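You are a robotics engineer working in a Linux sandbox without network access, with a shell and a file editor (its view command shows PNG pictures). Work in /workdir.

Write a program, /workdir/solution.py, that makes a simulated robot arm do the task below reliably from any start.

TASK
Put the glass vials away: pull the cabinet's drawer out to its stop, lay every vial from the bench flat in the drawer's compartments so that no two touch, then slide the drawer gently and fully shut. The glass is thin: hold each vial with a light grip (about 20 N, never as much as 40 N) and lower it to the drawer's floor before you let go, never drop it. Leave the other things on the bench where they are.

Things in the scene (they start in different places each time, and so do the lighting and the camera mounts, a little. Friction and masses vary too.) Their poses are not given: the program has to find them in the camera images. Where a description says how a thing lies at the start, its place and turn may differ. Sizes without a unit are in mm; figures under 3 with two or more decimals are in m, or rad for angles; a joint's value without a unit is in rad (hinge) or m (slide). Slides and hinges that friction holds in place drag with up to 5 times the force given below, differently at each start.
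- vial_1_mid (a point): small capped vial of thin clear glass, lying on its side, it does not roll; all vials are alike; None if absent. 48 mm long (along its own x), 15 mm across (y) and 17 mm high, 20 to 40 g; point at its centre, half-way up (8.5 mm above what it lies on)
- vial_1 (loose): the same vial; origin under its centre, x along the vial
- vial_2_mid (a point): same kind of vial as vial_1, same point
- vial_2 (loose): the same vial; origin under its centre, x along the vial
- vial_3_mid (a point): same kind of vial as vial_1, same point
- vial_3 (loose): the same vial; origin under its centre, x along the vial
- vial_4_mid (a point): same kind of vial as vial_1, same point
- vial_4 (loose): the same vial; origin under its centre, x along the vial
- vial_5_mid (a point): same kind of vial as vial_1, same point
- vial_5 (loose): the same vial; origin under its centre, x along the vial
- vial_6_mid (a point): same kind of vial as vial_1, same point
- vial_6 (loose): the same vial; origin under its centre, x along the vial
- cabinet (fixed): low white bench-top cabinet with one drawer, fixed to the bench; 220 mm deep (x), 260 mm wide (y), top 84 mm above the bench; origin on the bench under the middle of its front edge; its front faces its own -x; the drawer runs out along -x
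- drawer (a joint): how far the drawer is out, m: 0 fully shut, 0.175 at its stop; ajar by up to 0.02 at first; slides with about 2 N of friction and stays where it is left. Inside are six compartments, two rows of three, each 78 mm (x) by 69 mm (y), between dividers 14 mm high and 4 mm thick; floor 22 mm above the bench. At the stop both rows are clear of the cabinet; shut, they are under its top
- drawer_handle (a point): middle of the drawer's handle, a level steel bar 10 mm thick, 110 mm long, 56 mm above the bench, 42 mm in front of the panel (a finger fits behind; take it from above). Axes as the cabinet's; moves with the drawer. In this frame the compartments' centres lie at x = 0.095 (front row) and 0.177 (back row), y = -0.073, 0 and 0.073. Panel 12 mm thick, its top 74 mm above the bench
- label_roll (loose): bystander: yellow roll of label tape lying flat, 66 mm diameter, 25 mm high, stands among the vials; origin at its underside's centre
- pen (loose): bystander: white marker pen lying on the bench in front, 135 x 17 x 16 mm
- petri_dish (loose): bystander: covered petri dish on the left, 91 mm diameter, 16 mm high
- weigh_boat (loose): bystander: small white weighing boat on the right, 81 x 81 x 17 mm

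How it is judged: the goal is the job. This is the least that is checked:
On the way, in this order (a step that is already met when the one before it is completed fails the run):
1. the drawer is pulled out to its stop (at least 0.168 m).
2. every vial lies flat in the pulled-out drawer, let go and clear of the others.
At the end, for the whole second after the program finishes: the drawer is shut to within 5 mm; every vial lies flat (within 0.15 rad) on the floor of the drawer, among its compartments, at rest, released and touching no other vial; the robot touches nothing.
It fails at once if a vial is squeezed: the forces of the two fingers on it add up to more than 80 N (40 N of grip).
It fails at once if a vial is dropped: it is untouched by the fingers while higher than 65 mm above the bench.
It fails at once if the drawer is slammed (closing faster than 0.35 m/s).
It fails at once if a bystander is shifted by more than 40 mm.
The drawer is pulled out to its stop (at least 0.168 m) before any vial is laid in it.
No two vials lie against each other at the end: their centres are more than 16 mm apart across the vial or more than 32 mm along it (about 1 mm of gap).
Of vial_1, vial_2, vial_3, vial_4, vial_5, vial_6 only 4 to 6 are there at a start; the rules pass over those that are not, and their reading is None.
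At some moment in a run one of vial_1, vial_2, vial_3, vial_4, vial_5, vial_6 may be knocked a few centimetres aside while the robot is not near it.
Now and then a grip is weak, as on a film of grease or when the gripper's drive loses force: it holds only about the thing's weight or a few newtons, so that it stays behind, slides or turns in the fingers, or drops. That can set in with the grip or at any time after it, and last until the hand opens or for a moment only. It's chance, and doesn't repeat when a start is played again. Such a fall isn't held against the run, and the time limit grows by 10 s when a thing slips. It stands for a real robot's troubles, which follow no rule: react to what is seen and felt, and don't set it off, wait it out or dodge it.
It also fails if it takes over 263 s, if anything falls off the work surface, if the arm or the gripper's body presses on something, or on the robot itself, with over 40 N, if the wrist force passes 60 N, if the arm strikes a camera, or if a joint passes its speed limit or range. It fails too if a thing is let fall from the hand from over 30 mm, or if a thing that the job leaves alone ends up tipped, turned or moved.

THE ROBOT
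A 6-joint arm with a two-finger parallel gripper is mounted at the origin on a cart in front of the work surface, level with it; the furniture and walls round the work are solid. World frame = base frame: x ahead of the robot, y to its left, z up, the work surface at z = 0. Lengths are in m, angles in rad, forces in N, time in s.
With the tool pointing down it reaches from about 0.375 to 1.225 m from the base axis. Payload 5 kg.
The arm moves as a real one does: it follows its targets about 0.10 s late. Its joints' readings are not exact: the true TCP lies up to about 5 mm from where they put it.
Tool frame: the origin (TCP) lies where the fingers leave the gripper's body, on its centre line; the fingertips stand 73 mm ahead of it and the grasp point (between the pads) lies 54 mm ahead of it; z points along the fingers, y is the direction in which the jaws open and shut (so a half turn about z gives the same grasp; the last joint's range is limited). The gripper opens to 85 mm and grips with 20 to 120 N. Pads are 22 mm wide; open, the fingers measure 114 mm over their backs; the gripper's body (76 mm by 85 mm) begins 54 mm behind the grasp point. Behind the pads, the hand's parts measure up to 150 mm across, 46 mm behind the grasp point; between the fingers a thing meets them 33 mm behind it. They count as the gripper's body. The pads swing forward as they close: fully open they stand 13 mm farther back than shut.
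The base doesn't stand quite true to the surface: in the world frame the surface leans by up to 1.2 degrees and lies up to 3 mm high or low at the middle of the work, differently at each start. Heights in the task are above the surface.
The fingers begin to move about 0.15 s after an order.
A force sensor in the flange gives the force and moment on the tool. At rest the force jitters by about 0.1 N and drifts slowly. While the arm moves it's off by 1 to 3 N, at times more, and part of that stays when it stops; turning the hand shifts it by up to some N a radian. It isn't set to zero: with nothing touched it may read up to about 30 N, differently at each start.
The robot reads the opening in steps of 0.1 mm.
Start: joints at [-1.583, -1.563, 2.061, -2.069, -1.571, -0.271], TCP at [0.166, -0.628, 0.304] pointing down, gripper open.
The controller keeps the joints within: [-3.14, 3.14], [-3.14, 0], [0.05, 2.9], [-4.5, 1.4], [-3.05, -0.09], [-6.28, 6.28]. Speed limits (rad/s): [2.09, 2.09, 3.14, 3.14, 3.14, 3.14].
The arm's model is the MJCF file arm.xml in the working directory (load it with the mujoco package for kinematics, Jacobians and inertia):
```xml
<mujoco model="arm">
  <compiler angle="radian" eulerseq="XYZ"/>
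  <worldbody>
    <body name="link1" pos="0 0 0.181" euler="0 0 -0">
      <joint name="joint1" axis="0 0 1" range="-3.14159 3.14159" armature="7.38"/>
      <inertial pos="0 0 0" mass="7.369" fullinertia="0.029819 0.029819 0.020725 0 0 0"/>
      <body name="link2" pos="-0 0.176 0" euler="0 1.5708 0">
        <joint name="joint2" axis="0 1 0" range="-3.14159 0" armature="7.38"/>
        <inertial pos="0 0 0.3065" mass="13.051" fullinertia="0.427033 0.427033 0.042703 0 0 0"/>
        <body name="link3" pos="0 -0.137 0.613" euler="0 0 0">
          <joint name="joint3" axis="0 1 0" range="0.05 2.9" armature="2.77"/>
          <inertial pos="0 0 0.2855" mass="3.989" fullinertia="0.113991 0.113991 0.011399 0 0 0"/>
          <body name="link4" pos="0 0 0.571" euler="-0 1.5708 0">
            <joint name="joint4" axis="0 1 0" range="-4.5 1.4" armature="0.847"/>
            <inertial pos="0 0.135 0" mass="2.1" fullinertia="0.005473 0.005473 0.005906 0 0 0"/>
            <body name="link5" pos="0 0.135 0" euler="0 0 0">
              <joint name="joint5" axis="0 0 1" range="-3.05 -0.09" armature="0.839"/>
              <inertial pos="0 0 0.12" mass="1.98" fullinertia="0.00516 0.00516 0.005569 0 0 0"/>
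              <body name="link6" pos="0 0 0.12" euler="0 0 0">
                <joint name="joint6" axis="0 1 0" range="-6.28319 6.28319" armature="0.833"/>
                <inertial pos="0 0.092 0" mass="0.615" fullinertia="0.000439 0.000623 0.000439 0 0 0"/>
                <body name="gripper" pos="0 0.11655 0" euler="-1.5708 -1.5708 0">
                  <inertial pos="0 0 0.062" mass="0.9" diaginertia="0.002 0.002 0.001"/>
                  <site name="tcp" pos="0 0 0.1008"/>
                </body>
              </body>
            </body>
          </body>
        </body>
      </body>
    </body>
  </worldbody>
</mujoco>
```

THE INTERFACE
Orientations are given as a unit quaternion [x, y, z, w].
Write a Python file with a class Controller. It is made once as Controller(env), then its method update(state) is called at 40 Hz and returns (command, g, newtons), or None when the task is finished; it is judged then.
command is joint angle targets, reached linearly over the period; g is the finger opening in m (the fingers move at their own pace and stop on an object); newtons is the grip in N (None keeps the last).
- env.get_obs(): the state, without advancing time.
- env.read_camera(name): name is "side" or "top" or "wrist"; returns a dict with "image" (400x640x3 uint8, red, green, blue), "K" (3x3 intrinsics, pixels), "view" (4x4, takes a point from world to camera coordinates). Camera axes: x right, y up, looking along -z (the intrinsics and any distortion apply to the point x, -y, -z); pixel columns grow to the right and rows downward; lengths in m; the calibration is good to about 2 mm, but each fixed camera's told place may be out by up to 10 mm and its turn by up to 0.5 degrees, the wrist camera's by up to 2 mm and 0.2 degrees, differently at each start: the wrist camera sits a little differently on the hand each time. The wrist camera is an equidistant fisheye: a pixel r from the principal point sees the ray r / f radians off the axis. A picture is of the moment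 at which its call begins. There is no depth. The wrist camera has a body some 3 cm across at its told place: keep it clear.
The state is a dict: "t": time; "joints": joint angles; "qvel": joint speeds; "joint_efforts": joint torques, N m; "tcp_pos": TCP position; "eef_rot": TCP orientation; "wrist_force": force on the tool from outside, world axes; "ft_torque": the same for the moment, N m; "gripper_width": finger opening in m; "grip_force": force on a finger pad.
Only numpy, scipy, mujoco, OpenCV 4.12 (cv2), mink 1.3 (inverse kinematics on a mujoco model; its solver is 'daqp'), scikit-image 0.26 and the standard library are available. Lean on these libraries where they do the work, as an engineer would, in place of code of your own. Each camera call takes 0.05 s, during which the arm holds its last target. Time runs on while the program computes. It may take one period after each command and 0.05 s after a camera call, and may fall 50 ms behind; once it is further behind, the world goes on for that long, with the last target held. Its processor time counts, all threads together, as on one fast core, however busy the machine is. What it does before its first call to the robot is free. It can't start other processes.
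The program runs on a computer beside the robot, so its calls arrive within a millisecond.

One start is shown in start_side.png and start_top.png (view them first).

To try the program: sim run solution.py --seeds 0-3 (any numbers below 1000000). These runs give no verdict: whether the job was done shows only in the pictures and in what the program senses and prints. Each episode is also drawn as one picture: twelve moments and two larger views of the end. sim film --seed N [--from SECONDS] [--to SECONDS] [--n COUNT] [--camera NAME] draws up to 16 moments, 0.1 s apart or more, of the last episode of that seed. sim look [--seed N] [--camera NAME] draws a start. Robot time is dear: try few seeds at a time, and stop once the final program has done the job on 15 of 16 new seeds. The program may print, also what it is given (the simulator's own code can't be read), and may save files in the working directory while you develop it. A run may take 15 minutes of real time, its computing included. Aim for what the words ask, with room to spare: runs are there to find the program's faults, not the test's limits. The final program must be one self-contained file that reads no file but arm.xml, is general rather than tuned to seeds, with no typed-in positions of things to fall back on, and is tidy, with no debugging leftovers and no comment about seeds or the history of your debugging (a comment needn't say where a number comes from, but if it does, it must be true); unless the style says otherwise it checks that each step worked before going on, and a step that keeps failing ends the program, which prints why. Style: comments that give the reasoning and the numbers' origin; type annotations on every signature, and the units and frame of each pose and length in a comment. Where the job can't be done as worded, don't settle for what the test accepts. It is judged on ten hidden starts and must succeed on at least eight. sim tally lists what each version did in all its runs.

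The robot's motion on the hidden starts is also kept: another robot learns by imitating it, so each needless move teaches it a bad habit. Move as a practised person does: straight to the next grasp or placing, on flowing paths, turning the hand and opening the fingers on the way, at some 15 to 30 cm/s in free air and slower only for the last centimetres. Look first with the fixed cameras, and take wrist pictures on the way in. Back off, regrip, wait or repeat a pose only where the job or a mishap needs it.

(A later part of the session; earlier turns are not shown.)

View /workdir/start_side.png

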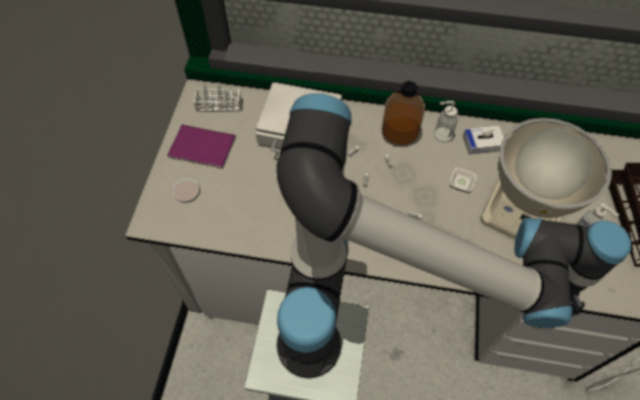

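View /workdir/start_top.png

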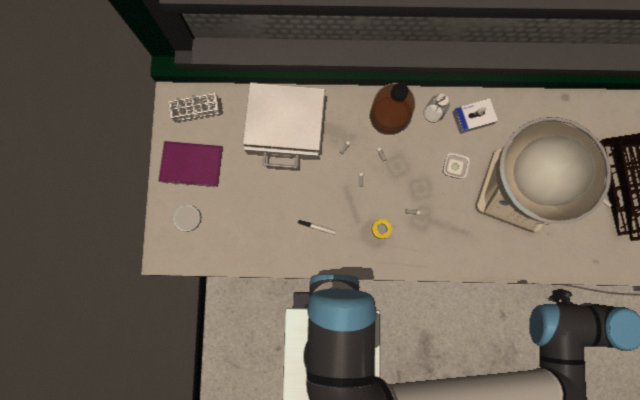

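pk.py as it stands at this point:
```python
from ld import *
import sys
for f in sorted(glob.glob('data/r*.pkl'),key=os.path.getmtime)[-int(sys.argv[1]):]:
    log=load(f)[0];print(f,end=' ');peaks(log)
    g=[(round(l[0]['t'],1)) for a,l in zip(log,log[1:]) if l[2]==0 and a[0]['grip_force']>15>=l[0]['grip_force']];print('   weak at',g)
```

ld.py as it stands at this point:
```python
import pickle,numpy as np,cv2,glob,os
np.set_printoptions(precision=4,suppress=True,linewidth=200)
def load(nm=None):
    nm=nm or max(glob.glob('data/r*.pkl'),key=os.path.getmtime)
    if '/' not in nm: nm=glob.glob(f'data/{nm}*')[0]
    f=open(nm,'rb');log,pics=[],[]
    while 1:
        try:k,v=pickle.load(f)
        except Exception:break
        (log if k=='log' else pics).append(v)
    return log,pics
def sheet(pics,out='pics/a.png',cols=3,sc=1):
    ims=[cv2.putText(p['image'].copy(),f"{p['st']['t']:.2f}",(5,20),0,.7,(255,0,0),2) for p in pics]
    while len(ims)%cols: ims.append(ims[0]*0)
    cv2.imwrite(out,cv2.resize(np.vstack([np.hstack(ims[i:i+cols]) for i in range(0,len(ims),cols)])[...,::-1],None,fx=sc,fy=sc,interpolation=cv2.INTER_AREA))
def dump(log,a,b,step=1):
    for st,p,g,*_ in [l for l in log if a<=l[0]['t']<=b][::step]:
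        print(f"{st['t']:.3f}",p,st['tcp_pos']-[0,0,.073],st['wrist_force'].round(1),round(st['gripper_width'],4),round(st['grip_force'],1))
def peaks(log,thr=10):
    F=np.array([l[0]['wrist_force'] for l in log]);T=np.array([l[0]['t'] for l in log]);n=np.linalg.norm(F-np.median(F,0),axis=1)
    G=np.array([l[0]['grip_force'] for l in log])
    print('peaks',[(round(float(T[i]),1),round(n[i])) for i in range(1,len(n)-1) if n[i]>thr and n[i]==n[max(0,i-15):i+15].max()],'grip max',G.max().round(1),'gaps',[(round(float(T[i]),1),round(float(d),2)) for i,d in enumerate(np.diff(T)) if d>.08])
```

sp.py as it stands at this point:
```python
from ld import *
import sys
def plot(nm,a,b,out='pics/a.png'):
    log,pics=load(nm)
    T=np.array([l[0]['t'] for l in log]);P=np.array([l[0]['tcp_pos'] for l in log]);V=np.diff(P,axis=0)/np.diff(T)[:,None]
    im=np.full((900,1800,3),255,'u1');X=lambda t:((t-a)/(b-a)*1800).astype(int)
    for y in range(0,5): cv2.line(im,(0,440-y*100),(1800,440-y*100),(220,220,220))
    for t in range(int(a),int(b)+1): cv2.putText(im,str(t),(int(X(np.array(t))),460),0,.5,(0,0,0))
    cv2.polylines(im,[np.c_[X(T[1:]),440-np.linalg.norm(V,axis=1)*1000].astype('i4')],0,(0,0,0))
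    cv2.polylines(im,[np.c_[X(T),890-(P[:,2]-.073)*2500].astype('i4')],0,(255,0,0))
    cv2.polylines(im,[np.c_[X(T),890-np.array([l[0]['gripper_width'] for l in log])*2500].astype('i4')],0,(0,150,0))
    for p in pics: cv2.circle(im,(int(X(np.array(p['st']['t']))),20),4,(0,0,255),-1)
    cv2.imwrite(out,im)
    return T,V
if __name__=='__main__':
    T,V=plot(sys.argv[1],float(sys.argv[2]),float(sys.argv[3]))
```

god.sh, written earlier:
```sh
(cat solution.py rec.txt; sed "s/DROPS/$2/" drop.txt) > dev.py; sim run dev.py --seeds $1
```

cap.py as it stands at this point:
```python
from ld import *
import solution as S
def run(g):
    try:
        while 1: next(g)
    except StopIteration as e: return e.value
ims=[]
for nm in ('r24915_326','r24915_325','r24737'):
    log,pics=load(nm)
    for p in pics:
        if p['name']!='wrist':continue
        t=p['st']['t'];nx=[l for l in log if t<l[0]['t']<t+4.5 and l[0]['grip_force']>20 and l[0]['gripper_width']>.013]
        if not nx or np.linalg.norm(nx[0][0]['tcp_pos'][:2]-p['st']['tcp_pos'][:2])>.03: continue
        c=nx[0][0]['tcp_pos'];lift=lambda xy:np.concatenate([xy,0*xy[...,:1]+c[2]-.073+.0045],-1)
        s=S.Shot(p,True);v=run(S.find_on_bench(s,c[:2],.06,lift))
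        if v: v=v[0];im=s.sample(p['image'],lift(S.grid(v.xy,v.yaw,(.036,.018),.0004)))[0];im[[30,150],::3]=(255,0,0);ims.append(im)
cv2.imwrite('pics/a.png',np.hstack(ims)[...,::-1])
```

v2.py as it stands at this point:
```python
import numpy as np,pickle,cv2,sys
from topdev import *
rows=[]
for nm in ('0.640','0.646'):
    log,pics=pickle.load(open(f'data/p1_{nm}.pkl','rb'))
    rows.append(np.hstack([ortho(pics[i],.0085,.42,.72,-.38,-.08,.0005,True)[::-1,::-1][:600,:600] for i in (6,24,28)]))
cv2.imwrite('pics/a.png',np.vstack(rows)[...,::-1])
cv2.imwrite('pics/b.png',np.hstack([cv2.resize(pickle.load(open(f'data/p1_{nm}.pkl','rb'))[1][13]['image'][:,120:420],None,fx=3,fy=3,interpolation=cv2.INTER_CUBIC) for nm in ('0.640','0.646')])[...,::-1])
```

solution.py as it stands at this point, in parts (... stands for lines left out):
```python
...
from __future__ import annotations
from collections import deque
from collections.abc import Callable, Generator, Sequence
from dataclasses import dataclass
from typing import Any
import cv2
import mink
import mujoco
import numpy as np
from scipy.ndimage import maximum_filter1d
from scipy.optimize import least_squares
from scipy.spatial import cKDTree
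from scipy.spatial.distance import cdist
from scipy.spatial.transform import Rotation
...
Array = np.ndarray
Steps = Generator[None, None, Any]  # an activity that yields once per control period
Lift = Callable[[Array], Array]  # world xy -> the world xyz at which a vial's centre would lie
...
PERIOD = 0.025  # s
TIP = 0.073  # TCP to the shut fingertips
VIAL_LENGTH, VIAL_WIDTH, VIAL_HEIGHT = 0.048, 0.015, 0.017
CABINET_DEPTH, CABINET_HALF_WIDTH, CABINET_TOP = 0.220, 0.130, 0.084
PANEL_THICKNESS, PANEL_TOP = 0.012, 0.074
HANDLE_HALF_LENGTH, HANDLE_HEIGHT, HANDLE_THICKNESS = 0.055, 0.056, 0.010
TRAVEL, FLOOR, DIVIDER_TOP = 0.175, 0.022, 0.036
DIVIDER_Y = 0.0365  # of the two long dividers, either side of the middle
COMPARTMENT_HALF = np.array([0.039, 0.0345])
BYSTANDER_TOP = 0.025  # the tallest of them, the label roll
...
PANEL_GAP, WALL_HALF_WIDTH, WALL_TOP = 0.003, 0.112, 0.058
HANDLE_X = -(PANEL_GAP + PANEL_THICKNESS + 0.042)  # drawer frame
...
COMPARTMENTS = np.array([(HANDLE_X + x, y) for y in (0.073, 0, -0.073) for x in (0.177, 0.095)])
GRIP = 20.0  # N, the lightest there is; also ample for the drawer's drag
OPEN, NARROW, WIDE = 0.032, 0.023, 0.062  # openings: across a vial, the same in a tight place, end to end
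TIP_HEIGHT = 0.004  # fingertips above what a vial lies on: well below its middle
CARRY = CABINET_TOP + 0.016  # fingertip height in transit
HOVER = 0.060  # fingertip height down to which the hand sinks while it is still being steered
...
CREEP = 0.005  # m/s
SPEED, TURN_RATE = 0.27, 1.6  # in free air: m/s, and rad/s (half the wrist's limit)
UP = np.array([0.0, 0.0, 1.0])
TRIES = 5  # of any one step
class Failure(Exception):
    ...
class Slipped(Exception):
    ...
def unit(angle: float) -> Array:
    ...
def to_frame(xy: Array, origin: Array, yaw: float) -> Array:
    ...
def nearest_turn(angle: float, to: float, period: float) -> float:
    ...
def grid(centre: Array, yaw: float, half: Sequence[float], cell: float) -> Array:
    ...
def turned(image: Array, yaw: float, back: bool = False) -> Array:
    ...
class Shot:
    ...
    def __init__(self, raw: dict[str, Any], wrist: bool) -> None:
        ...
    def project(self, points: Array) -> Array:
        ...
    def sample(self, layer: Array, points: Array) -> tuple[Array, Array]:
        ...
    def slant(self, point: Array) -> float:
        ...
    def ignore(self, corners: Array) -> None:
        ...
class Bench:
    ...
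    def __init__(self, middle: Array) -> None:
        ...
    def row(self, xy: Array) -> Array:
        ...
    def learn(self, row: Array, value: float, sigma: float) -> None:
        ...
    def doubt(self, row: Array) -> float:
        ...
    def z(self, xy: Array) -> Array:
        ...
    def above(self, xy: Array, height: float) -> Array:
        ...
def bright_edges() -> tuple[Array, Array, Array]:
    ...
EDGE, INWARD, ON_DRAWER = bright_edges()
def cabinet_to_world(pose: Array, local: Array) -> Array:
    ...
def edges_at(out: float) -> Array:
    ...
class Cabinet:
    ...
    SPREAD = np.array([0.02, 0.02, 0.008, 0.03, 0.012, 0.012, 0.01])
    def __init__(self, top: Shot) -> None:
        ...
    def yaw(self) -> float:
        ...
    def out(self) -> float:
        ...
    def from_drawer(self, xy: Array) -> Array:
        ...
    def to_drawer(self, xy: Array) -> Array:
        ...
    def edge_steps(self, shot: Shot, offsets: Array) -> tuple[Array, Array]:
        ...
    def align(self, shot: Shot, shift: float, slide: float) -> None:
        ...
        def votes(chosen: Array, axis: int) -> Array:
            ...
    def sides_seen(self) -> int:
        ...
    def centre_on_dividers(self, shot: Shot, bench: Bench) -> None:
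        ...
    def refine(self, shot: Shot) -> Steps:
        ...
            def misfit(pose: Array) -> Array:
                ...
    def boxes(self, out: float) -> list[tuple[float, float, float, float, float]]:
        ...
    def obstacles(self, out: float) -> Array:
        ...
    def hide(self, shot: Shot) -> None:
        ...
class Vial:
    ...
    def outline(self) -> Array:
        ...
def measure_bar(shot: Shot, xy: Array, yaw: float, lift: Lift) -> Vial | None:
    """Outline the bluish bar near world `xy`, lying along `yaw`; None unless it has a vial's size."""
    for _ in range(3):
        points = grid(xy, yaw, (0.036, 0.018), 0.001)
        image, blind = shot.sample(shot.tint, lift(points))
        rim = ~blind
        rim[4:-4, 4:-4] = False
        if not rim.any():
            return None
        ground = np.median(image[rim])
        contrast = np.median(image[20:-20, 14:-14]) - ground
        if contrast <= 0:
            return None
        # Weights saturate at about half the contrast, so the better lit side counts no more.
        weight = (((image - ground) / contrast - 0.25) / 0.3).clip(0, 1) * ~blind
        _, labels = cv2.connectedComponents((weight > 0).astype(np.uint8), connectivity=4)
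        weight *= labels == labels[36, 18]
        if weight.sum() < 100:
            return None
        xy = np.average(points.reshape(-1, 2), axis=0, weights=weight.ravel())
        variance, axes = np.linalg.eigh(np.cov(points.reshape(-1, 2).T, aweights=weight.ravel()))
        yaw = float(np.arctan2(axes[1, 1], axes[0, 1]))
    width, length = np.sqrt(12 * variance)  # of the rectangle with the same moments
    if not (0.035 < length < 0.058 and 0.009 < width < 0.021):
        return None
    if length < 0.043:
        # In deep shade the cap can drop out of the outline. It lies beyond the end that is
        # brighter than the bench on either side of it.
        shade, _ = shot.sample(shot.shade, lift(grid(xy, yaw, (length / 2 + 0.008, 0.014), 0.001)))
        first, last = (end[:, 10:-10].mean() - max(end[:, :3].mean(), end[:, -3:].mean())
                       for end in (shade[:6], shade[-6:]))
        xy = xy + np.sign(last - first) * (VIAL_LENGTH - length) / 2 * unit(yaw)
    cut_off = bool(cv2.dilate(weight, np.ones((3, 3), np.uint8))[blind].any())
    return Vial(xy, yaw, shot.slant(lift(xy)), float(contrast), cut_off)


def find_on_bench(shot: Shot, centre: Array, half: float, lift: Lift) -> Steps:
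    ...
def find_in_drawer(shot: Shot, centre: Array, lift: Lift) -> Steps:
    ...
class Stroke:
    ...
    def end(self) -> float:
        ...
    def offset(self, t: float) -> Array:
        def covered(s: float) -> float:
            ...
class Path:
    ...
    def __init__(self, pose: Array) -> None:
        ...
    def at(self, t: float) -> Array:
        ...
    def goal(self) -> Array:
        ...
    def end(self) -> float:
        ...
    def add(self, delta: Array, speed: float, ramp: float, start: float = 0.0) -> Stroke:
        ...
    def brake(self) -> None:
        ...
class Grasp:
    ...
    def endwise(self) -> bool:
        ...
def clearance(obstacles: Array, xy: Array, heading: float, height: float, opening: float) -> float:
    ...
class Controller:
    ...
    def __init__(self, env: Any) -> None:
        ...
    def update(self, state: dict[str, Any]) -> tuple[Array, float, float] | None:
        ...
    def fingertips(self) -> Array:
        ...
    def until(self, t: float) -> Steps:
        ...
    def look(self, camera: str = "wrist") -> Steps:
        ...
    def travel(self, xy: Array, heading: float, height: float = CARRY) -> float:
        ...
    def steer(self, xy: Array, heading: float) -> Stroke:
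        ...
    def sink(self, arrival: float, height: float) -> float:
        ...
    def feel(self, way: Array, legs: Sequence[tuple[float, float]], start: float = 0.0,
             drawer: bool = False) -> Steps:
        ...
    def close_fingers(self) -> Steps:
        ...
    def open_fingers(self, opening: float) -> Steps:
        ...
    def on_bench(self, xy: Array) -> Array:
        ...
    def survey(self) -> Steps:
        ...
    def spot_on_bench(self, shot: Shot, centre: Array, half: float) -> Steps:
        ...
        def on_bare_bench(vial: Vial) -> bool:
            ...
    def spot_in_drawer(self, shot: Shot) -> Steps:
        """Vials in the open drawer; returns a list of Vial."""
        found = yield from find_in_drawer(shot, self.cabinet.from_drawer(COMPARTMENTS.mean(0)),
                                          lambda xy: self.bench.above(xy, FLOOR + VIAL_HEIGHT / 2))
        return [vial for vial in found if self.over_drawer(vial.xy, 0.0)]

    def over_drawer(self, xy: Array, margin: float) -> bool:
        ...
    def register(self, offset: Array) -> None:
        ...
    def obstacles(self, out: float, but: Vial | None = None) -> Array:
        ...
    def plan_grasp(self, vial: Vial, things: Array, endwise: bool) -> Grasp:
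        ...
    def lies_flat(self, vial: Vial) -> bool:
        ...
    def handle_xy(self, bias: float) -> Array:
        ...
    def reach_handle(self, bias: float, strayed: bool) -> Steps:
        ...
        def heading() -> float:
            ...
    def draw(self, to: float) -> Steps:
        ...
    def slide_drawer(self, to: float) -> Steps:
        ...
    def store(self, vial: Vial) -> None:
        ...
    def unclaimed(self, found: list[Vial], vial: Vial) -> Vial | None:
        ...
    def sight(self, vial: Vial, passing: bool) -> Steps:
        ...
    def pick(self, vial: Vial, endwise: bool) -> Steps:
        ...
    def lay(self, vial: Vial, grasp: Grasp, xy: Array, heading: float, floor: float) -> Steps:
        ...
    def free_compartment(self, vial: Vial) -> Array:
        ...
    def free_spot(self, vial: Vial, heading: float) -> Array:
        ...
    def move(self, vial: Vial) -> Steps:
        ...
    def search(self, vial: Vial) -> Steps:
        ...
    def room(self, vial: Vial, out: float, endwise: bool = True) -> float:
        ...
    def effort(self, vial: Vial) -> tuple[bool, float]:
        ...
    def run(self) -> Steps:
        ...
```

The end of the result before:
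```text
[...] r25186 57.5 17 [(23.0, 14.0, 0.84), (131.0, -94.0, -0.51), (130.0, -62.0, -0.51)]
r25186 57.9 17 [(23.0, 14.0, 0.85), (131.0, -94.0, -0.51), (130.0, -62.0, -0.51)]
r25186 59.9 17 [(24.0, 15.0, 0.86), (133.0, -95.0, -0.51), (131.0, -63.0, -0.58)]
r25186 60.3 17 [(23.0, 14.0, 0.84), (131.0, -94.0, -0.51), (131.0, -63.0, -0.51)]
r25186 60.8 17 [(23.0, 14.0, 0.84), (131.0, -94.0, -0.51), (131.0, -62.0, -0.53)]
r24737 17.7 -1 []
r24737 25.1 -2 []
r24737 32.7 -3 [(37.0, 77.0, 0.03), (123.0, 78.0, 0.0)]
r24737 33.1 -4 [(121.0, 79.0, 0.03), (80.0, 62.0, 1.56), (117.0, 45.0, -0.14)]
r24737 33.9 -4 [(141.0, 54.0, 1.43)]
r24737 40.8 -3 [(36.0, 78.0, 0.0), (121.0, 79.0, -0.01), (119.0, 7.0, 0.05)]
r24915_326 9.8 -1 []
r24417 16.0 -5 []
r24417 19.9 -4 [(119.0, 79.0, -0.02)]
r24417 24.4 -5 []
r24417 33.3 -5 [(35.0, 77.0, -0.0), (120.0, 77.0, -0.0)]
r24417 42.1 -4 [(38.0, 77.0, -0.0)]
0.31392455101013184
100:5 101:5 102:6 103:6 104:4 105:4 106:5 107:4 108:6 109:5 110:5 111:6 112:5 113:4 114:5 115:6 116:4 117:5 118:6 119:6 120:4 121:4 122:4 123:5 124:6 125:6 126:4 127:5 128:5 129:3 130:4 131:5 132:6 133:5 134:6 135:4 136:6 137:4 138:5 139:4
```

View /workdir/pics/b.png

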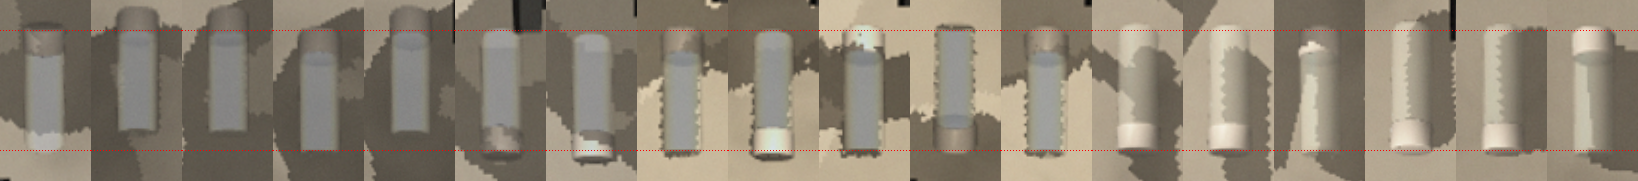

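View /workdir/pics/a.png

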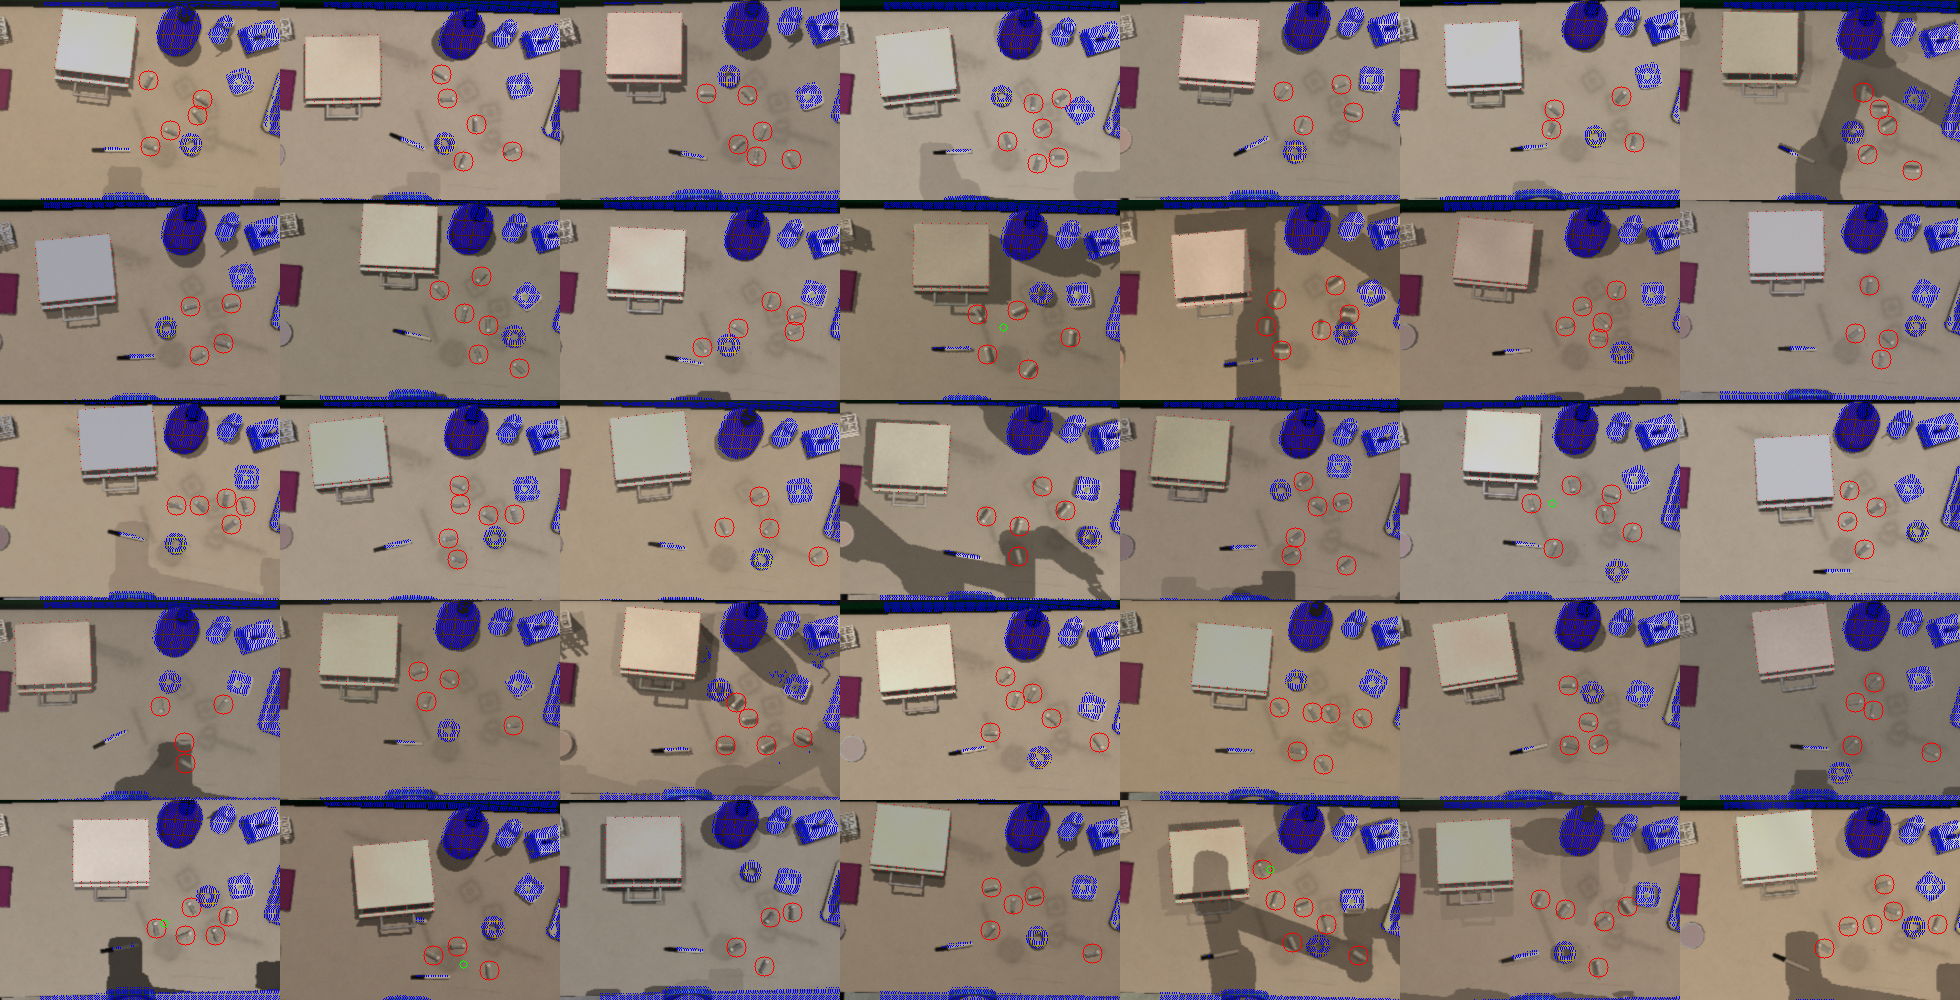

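```bash
cd /workdir; sed 's/^        xy = xy + np.sign(last - first)/        print(length, first, last, shade[:6].mean(0)[::2].round(2), shade[-6:].mean(0)[::2].round(2))\n&/' solution.py > soldbg.py; sed 's/import solution as S/import soldbg as S/' cap.py > cap2.py; python cap2.py
```

```text
0.03849142271103012 0.099018574 -0.049235344 [4.81 4.81 4.65 4.67 4.9  4.95 4.91 4.92 4.88 4.83 4.74 4.59 4.62 4.61 4.62] [5.09 5.09 5.09 5.08 5.07 5.06 5.04 5.04 5.03 5.01 5.01 5.   5.02 5.02 5.03]
0.0393165760828926 -0.222929 -0.116803646 [4.95 4.96 4.97 4.79 4.7  4.78 4.83 4.85 4.85 4.8  4.74 4.72 5.03 5.05 5.05] [4.51 4.5  4.5  4.5  4.49 4.5  4.6  4.68 4.7  4.71 4.74 4.75 4.75 4.76 4.76]
0.03995454198392828 -0.24333763 0.0002193451 [5.03 5.03 5.03 4.78 4.68 4.75 4.79 4.82 4.79 4.75 4.66 4.5  4.58 4.57 4.57] [4.57 4.57 4.57 4.57 4.56 4.57 4.56 4.57 4.57 4.58 4.57 4.57 4.57 4.57 4.57]
0.03993097042206971 -0.13609743 -0.22278929 [4.96 4.96 4.97 4.7  4.7  4.78 4.82 4.86 4.83 4.79 4.71 4.54 4.55 4.54 4.54] [4.92 4.59 4.55 4.55 4.53 4.53 4.54 4.54 4.53 4.54 4.53 4.53 4.53 4.52 4.52]
0.04027958368326656 -0.13452387 -0.017299652 [4.97 4.97 4.98 4.84 4.72 4.8  4.83 4.87 4.84 4.8  4.73 4.55 4.56 4.57 4.57] [4.57 4.55 4.56 4.56 4.54 4.55 4.55 4.55 4.54 4.54 4.54 4.53 4.54 4.54 4.52]
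0.0391292979304351 -0.03325224 0.38238096 [4.86 4.8  4.8  4.81 4.8  4.8  4.81 4.81 4.8  4.8  3.71 4.19 4.3  4.3  4.3 ] [4.65 4.65 4.65 4.64 4.77 4.89 5.   5.1  5.07 5.02 4.87 4.66 4.63 4.64 4.64]
0.04001834747427196 0.23748255 -0.005482197 [4.73 4.72 4.73 4.65 4.86 4.95 4.99 5.03 4.94 4.84 4.73 4.57 4.71 4.7  4.7 ] [5.18 5.18 5.17 5.18 5.17 5.16 5.17 5.17 5.18 5.18 5.18 5.18 5.18 5.18 5.18]
0.03948067238654248 -0.03168392 0.2719078 [5.14 5.15 5.14 5.14 5.13 5.13 5.11 5.11 5.11 5.11 5.11 5.1  5.09 5.09 5.09] [4.69 4.68 4.69 4.6  4.78 4.9  4.97 5.02 4.95 4.91 4.8  4.53 4.62 4.61 4.62]
0.039553634624496625 0.2341795 -0.02005577 [4.75 4.74 4.75 4.67 4.86 4.97 5.01 5.07 5.   4.92 4.8  4.63 4.77 4.77 4.77] [5.2  5.2  5.2  5.19 5.19 5.18 5.16 5.18 5.19 5.19 5.19 5.19 5.19 5.2  5.2 ]
```

```bash
cd /workdir; python - <<'E'
s=open('solution.py').read()
def rep(a,b):
    global s
    assert s.count(a)==1,(s.count(a),a)
    s=s.replace(a,b)
def between(a,b,new):
    global s
    i=s.index(a);j=s.index(b,i);s=s[:i]+new+s[j:]
between("        # In deep shade the cap","        xy = xy + np.sign(last",'''        # In deep shade the cap can drop out of the outline. It lies beyond the end that shows a
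        # round thing's shading: bright in the middle, darker towards both sides.
        shade, _ = shot.sample(shot.shade, lift(grid(xy, yaw, (length / 2 + 0.008, 0.008), 0.001)))
        first, last = (end[:, 6:-6].mean() - end[:, [0, 1, -2, -1]].mean() for end in (shade[:6], shade[-6:]))
''')
rep("if self.over_drawer(vial.xy, 0.0)]","if self.over_drawer(vial.xy, 0.0) and vial.slant < 0.6]")
rep('''        found = yield from find_in_drawer(''','''        # At more of a slant the dividers' sides grow wide enough to pass for vials.
        found = yield from find_in_drawer(''')
rep('''        found = yield from find_in_drawer(shot, self.cabinet.from_drawer(COMPARTMENTS.mean(0)),
                                          lambda xy: self.bench.above(xy, FLOOR + VIAL_HEIGHT / 2))
''','''        found = yield from find_in_drawer(shot, self.cabinet.from_drawer(COMPARTMENTS.mean(0)),
                                          lambda xy: self.bench.above(xy, FLOOR + VIAL_HEIGHT / 2))
''')
open('solution.py','w').write(s)
E
python cap.py; sh god.sh 6 "[0.26,0.21,0.18,0.05]" | grep -v sight; python pk.py 1;sh god.sh 7 "[0.24,0.2,0.15,0.06,0.1,0.02]" | grep -v sight; python pk.py 1
```

View /workdir/pics/a.png

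```text
seed 6: ran (68.83 s)
  peaks (forces smoothed over 0.04 s; joint_speed as a share of its limit): {'wrist_N': 14.62, 'joint_speed': 0.78}
  printed:
    data/r25841_656.pkl
      3.5-6.8 feel empty True h=-0.7 legs [48.4 72. ] plane [0. 0. 0.]  
      7.2 grip 0.0143 25.0
      8.5-10.3 feel held True h=3.2 legs [48.9 54.3 81. ] plane [0. 0. 0.]  
      12.1-12.8 feel empty False h=40.5 legs [43.8] plane [ 0.     -0.001   0.0068]  
      13.2 grip 0.0091 26.6
      13.2-15.7 feel drawer True h=42.1 legs [149.4 164.4] plane [ 0.     -0.001   0.0068] out -0.1725 [ 0.6923  0.0502 -0.0034 -0.0153 -0.013   0.0058  0.0186]
      17.6-19.1 feel empty False h=4.0 legs [94. 96.] plane [ 0.0004 -0.0099  0.0082]  
      19.5 grip 0.0143 23.5
      21.4-24.0 feel held True h=24.6 legs [22.5 28.6 58.9] plane [ 0.0004 -0.0099  0.0082]  
      26.2-27.5 feel empty False h=4.0 legs [54. 56.] plane [ 0.0005 -0.01    0.0032]  
      27.8 grip 0.0143 23.6
      INJECT 28.625
    The vial slipped out of the fingers; going back for it.
      30.7 found [ 0.0334 -0.1974] -2.88 bench 
      32.0-33.3 feel empty False h=4.0 legs [54. 56.] plane [ 0.0005 -0.01    0.0032]  
      33.6 grip 0.0143 23.5
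      35.6-38.4 feel held True h=30.1 legs [ 9.9 58.9] plane [ 0.0005 -0.01    0.0032]  
      41.8-43.0 feel empty False h=4.0 legs [54. 56.] plane [ 0.0005 -0.01    0.0032]  
      43.3 grip 0.0143 24.1
      INJECT 44.325
    The vial slipped out of the fingers; going back for it.
      46.4 found [ 0.1809 -0.196 ] 3.1 bench 
      48.2-49.4 feel empty False h=4.0 legs [54.1 56.1] plane [ 0.0005 -0.01    0.0032]  
      49.8 grip 0.0143 24.2
      51.6-53.2 feel held True h=26.2 legs [26.5 31.9 58.9] plane [ 0.0005 -0.01    0.0032]  
      56.1-57.4 feel empty False h=4.0 legs [54. 56.] plane [ 0.0005 -0.0104  0.0035]  
      57.8 grip 0.0143 24.7
      INJECT 59.45
    The vial slipped out of the fingers; going back for it.
      61.5 found [ 0.05   -0.0818] -1.16 in stored
      62.8-63.6 feel empty False h=40.3 legs [60.] plane [ 0.0005 -0.0104  0.0035]  
      64.0 grip 0.0091 27.0
      64.0-66.4 feel drawer True h=39.4 legs [170.1 181.1] plane [ 0.0005 -0.0104  0.0035] out 0.0006 [ 0.6948  0.0512 -0.0034 -0.0153 -0.013   0.0058  0.1731]
    Done: 4 vials are in the drawer, and it is shut.
seed 6 drawn, picture: /workdir/pics/film_19_6.png
1 run
data/r25841_656.pkl peaks [(6.8, 11), (14.2, 12), (15.7, 16), (64.2, 10), (66.4, 19)] grip max 28.2 gaps []
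   weak at [28.8, 35.0, 44.5, 59.6]
seed 7: ran (68.58 s)
  peaks (forces smoothed over 0.04 s; joint_speed as a share of its limit): {'wrist_N': 14.4, 'joint_speed': 0.52}
  printed:
    data/r26042_686.pkl
      3.5-7.2 feel empty True h=-2.3 legs [47.7 72. ] plane [0. 0. 0.]  
      7.6 grip 0.0143 25.5
      8.9-10.6 feel held True h=3.3 legs [49.2 54.5 81. ] plane [-0.0014  0.0017 -0.0006]  
      12.5-13.2 feel empty False h=40.6 legs [41.8] plane [-0.0012  0.0061  0.0109]  
      13.6 grip 0.0091 26.7
      13.6-16.3 feel drawer True h=39.5 legs [163.3 178.3] plane [-0.0012  0.0061  0.0109] out -0.1736 [ 0.6253  0.0914 -0.0019 -0.0579 -0.0029  0.0123  0.0047]
      18.2-19.5 feel empty False h=4.0 legs [54. 56.] plane [-0.001   0.0081  0.0102]  
      19.9 grip 0.0143 24.3
      21.9-23.9 feel held True h=27.8 legs [22.4 28.5 58.9] plane [-0.001   0.0081  0.0102]  
      26.1-27.3 feel empty False h=4.0 legs [54. 56.] plane [-0.0012  0.0085  0.0158]  
      27.7 grip 0.0143 24.3
      INJECT 28.625
    The vial slipped out of the fingers; going back for it.
      30.7 found [ 0.0474 -0.0485] -0.01 in stored
      32.4-33.7 feel empty False h=4.0 legs [53.9 55.9] plane [-0.0012  0.0085  0.0158]  
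      34.0 grip 0.0143 23.9
      INJECT 35.525
    The vial slipped out of the fingers; going back for it.
      37.6 found [0.1133 0.0134] -0.23 in stored
      39.7-41.0 feel empty False h=4.0 legs [53.9 55.9] plane [-0.0012  0.0085  0.0158]  
      41.3 grip 0.0143 23.5
      INJECT 42.975
    The vial slipped out of the fingers; going back for it.
      45.1 found [ 0.0218 -0.0067] -1.2 in stored
      47.0-48.3 feel empty False h=4.0 legs [53.9 55.9] plane [-0.0012  0.0085  0.0158]  
      48.6 grip 0.0143 24.1
      INJECT 50.575
    The vial slipped out of the fingers; going back for it.
      53.0 found [0.0326 0.0988] 0.04 in stored
      55.4-56.7 feel empty False h=4.0 legs [53.9 55.9] plane [-0.0012  0.0085  0.0158]  
      57.0 grip 0.0143 23.7
      INJECT 58.975
    The vial slipped out of the fingers; going back for it.
      61.4 found [ 0.1134 -0.0493] -0.06 in stored
      62.6-63.5 feel empty False h=40.3 legs [60.] plane [-0.0012  0.0085  0.0158]  
      63.9 grip 0.0091 27.3
      63.9-66.2 feel drawer True h=40.2 legs [170. 181.] plane [-0.0012  0.0085  0.0158] out 0.0004 [ 0.6265  0.0883 -0.0019 -0.0579 -0.0029  0.0123  0.173 ]
    Done: 6 vials are in the drawer, and it is shut.
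seed 7 drawn, picture: /workdir/pics/film_20_7.png
1 run
data/r26042_686.pkl peaks [(7.2, 19), (10.6, 10), (13.5, 14), (16.3, 20), (66.2, 19)] grip max 28.6 gaps []
   weak at [28.8, 35.7, 43.1, 50.8, 59.1]
```

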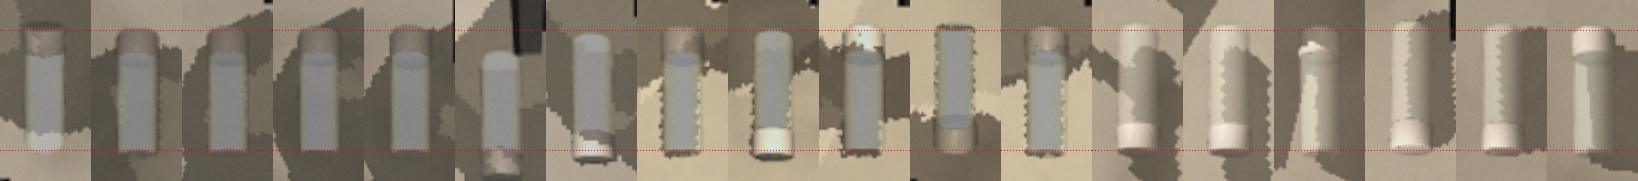

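```bash
cd /workdir; sed -i 's/end\[:, \[0, 1, -2, -1\]\].mean() for end in (shade\[:6\], shade\[-6:\]))/max(end[:, :2].mean(), end[:, -2:].mean())\n                       for end in (shade[:6], shade[-6:]))/' solution.py; python cap.py; cp pics/a.png pics/b.png; python - <<'E'
from ld import *
a=[]
for nm,ts in (('r25841',(30.2,45.9,60.9)),('r26042',(44.5,52.4,60.8))):
    log,pics=load(nm);a+=[min(pics,key=lambda p:abs(p['st']['t']-t)) for t in ts]
sheet(a)
im=cv2.imread('pics/a.png');b=cv2.imread('pics/b.png');im=np.vstack([im,np.pad(b,((0,0),(0,1920-b.shape[1]),(0,0)))]);cv2.imwrite('pics/a.png',im)
import sp;sp.plot('r26042',9,34,'pics/b.png')
E
```

View /workdir/pics/a.png

View /workdir/pics/b.png

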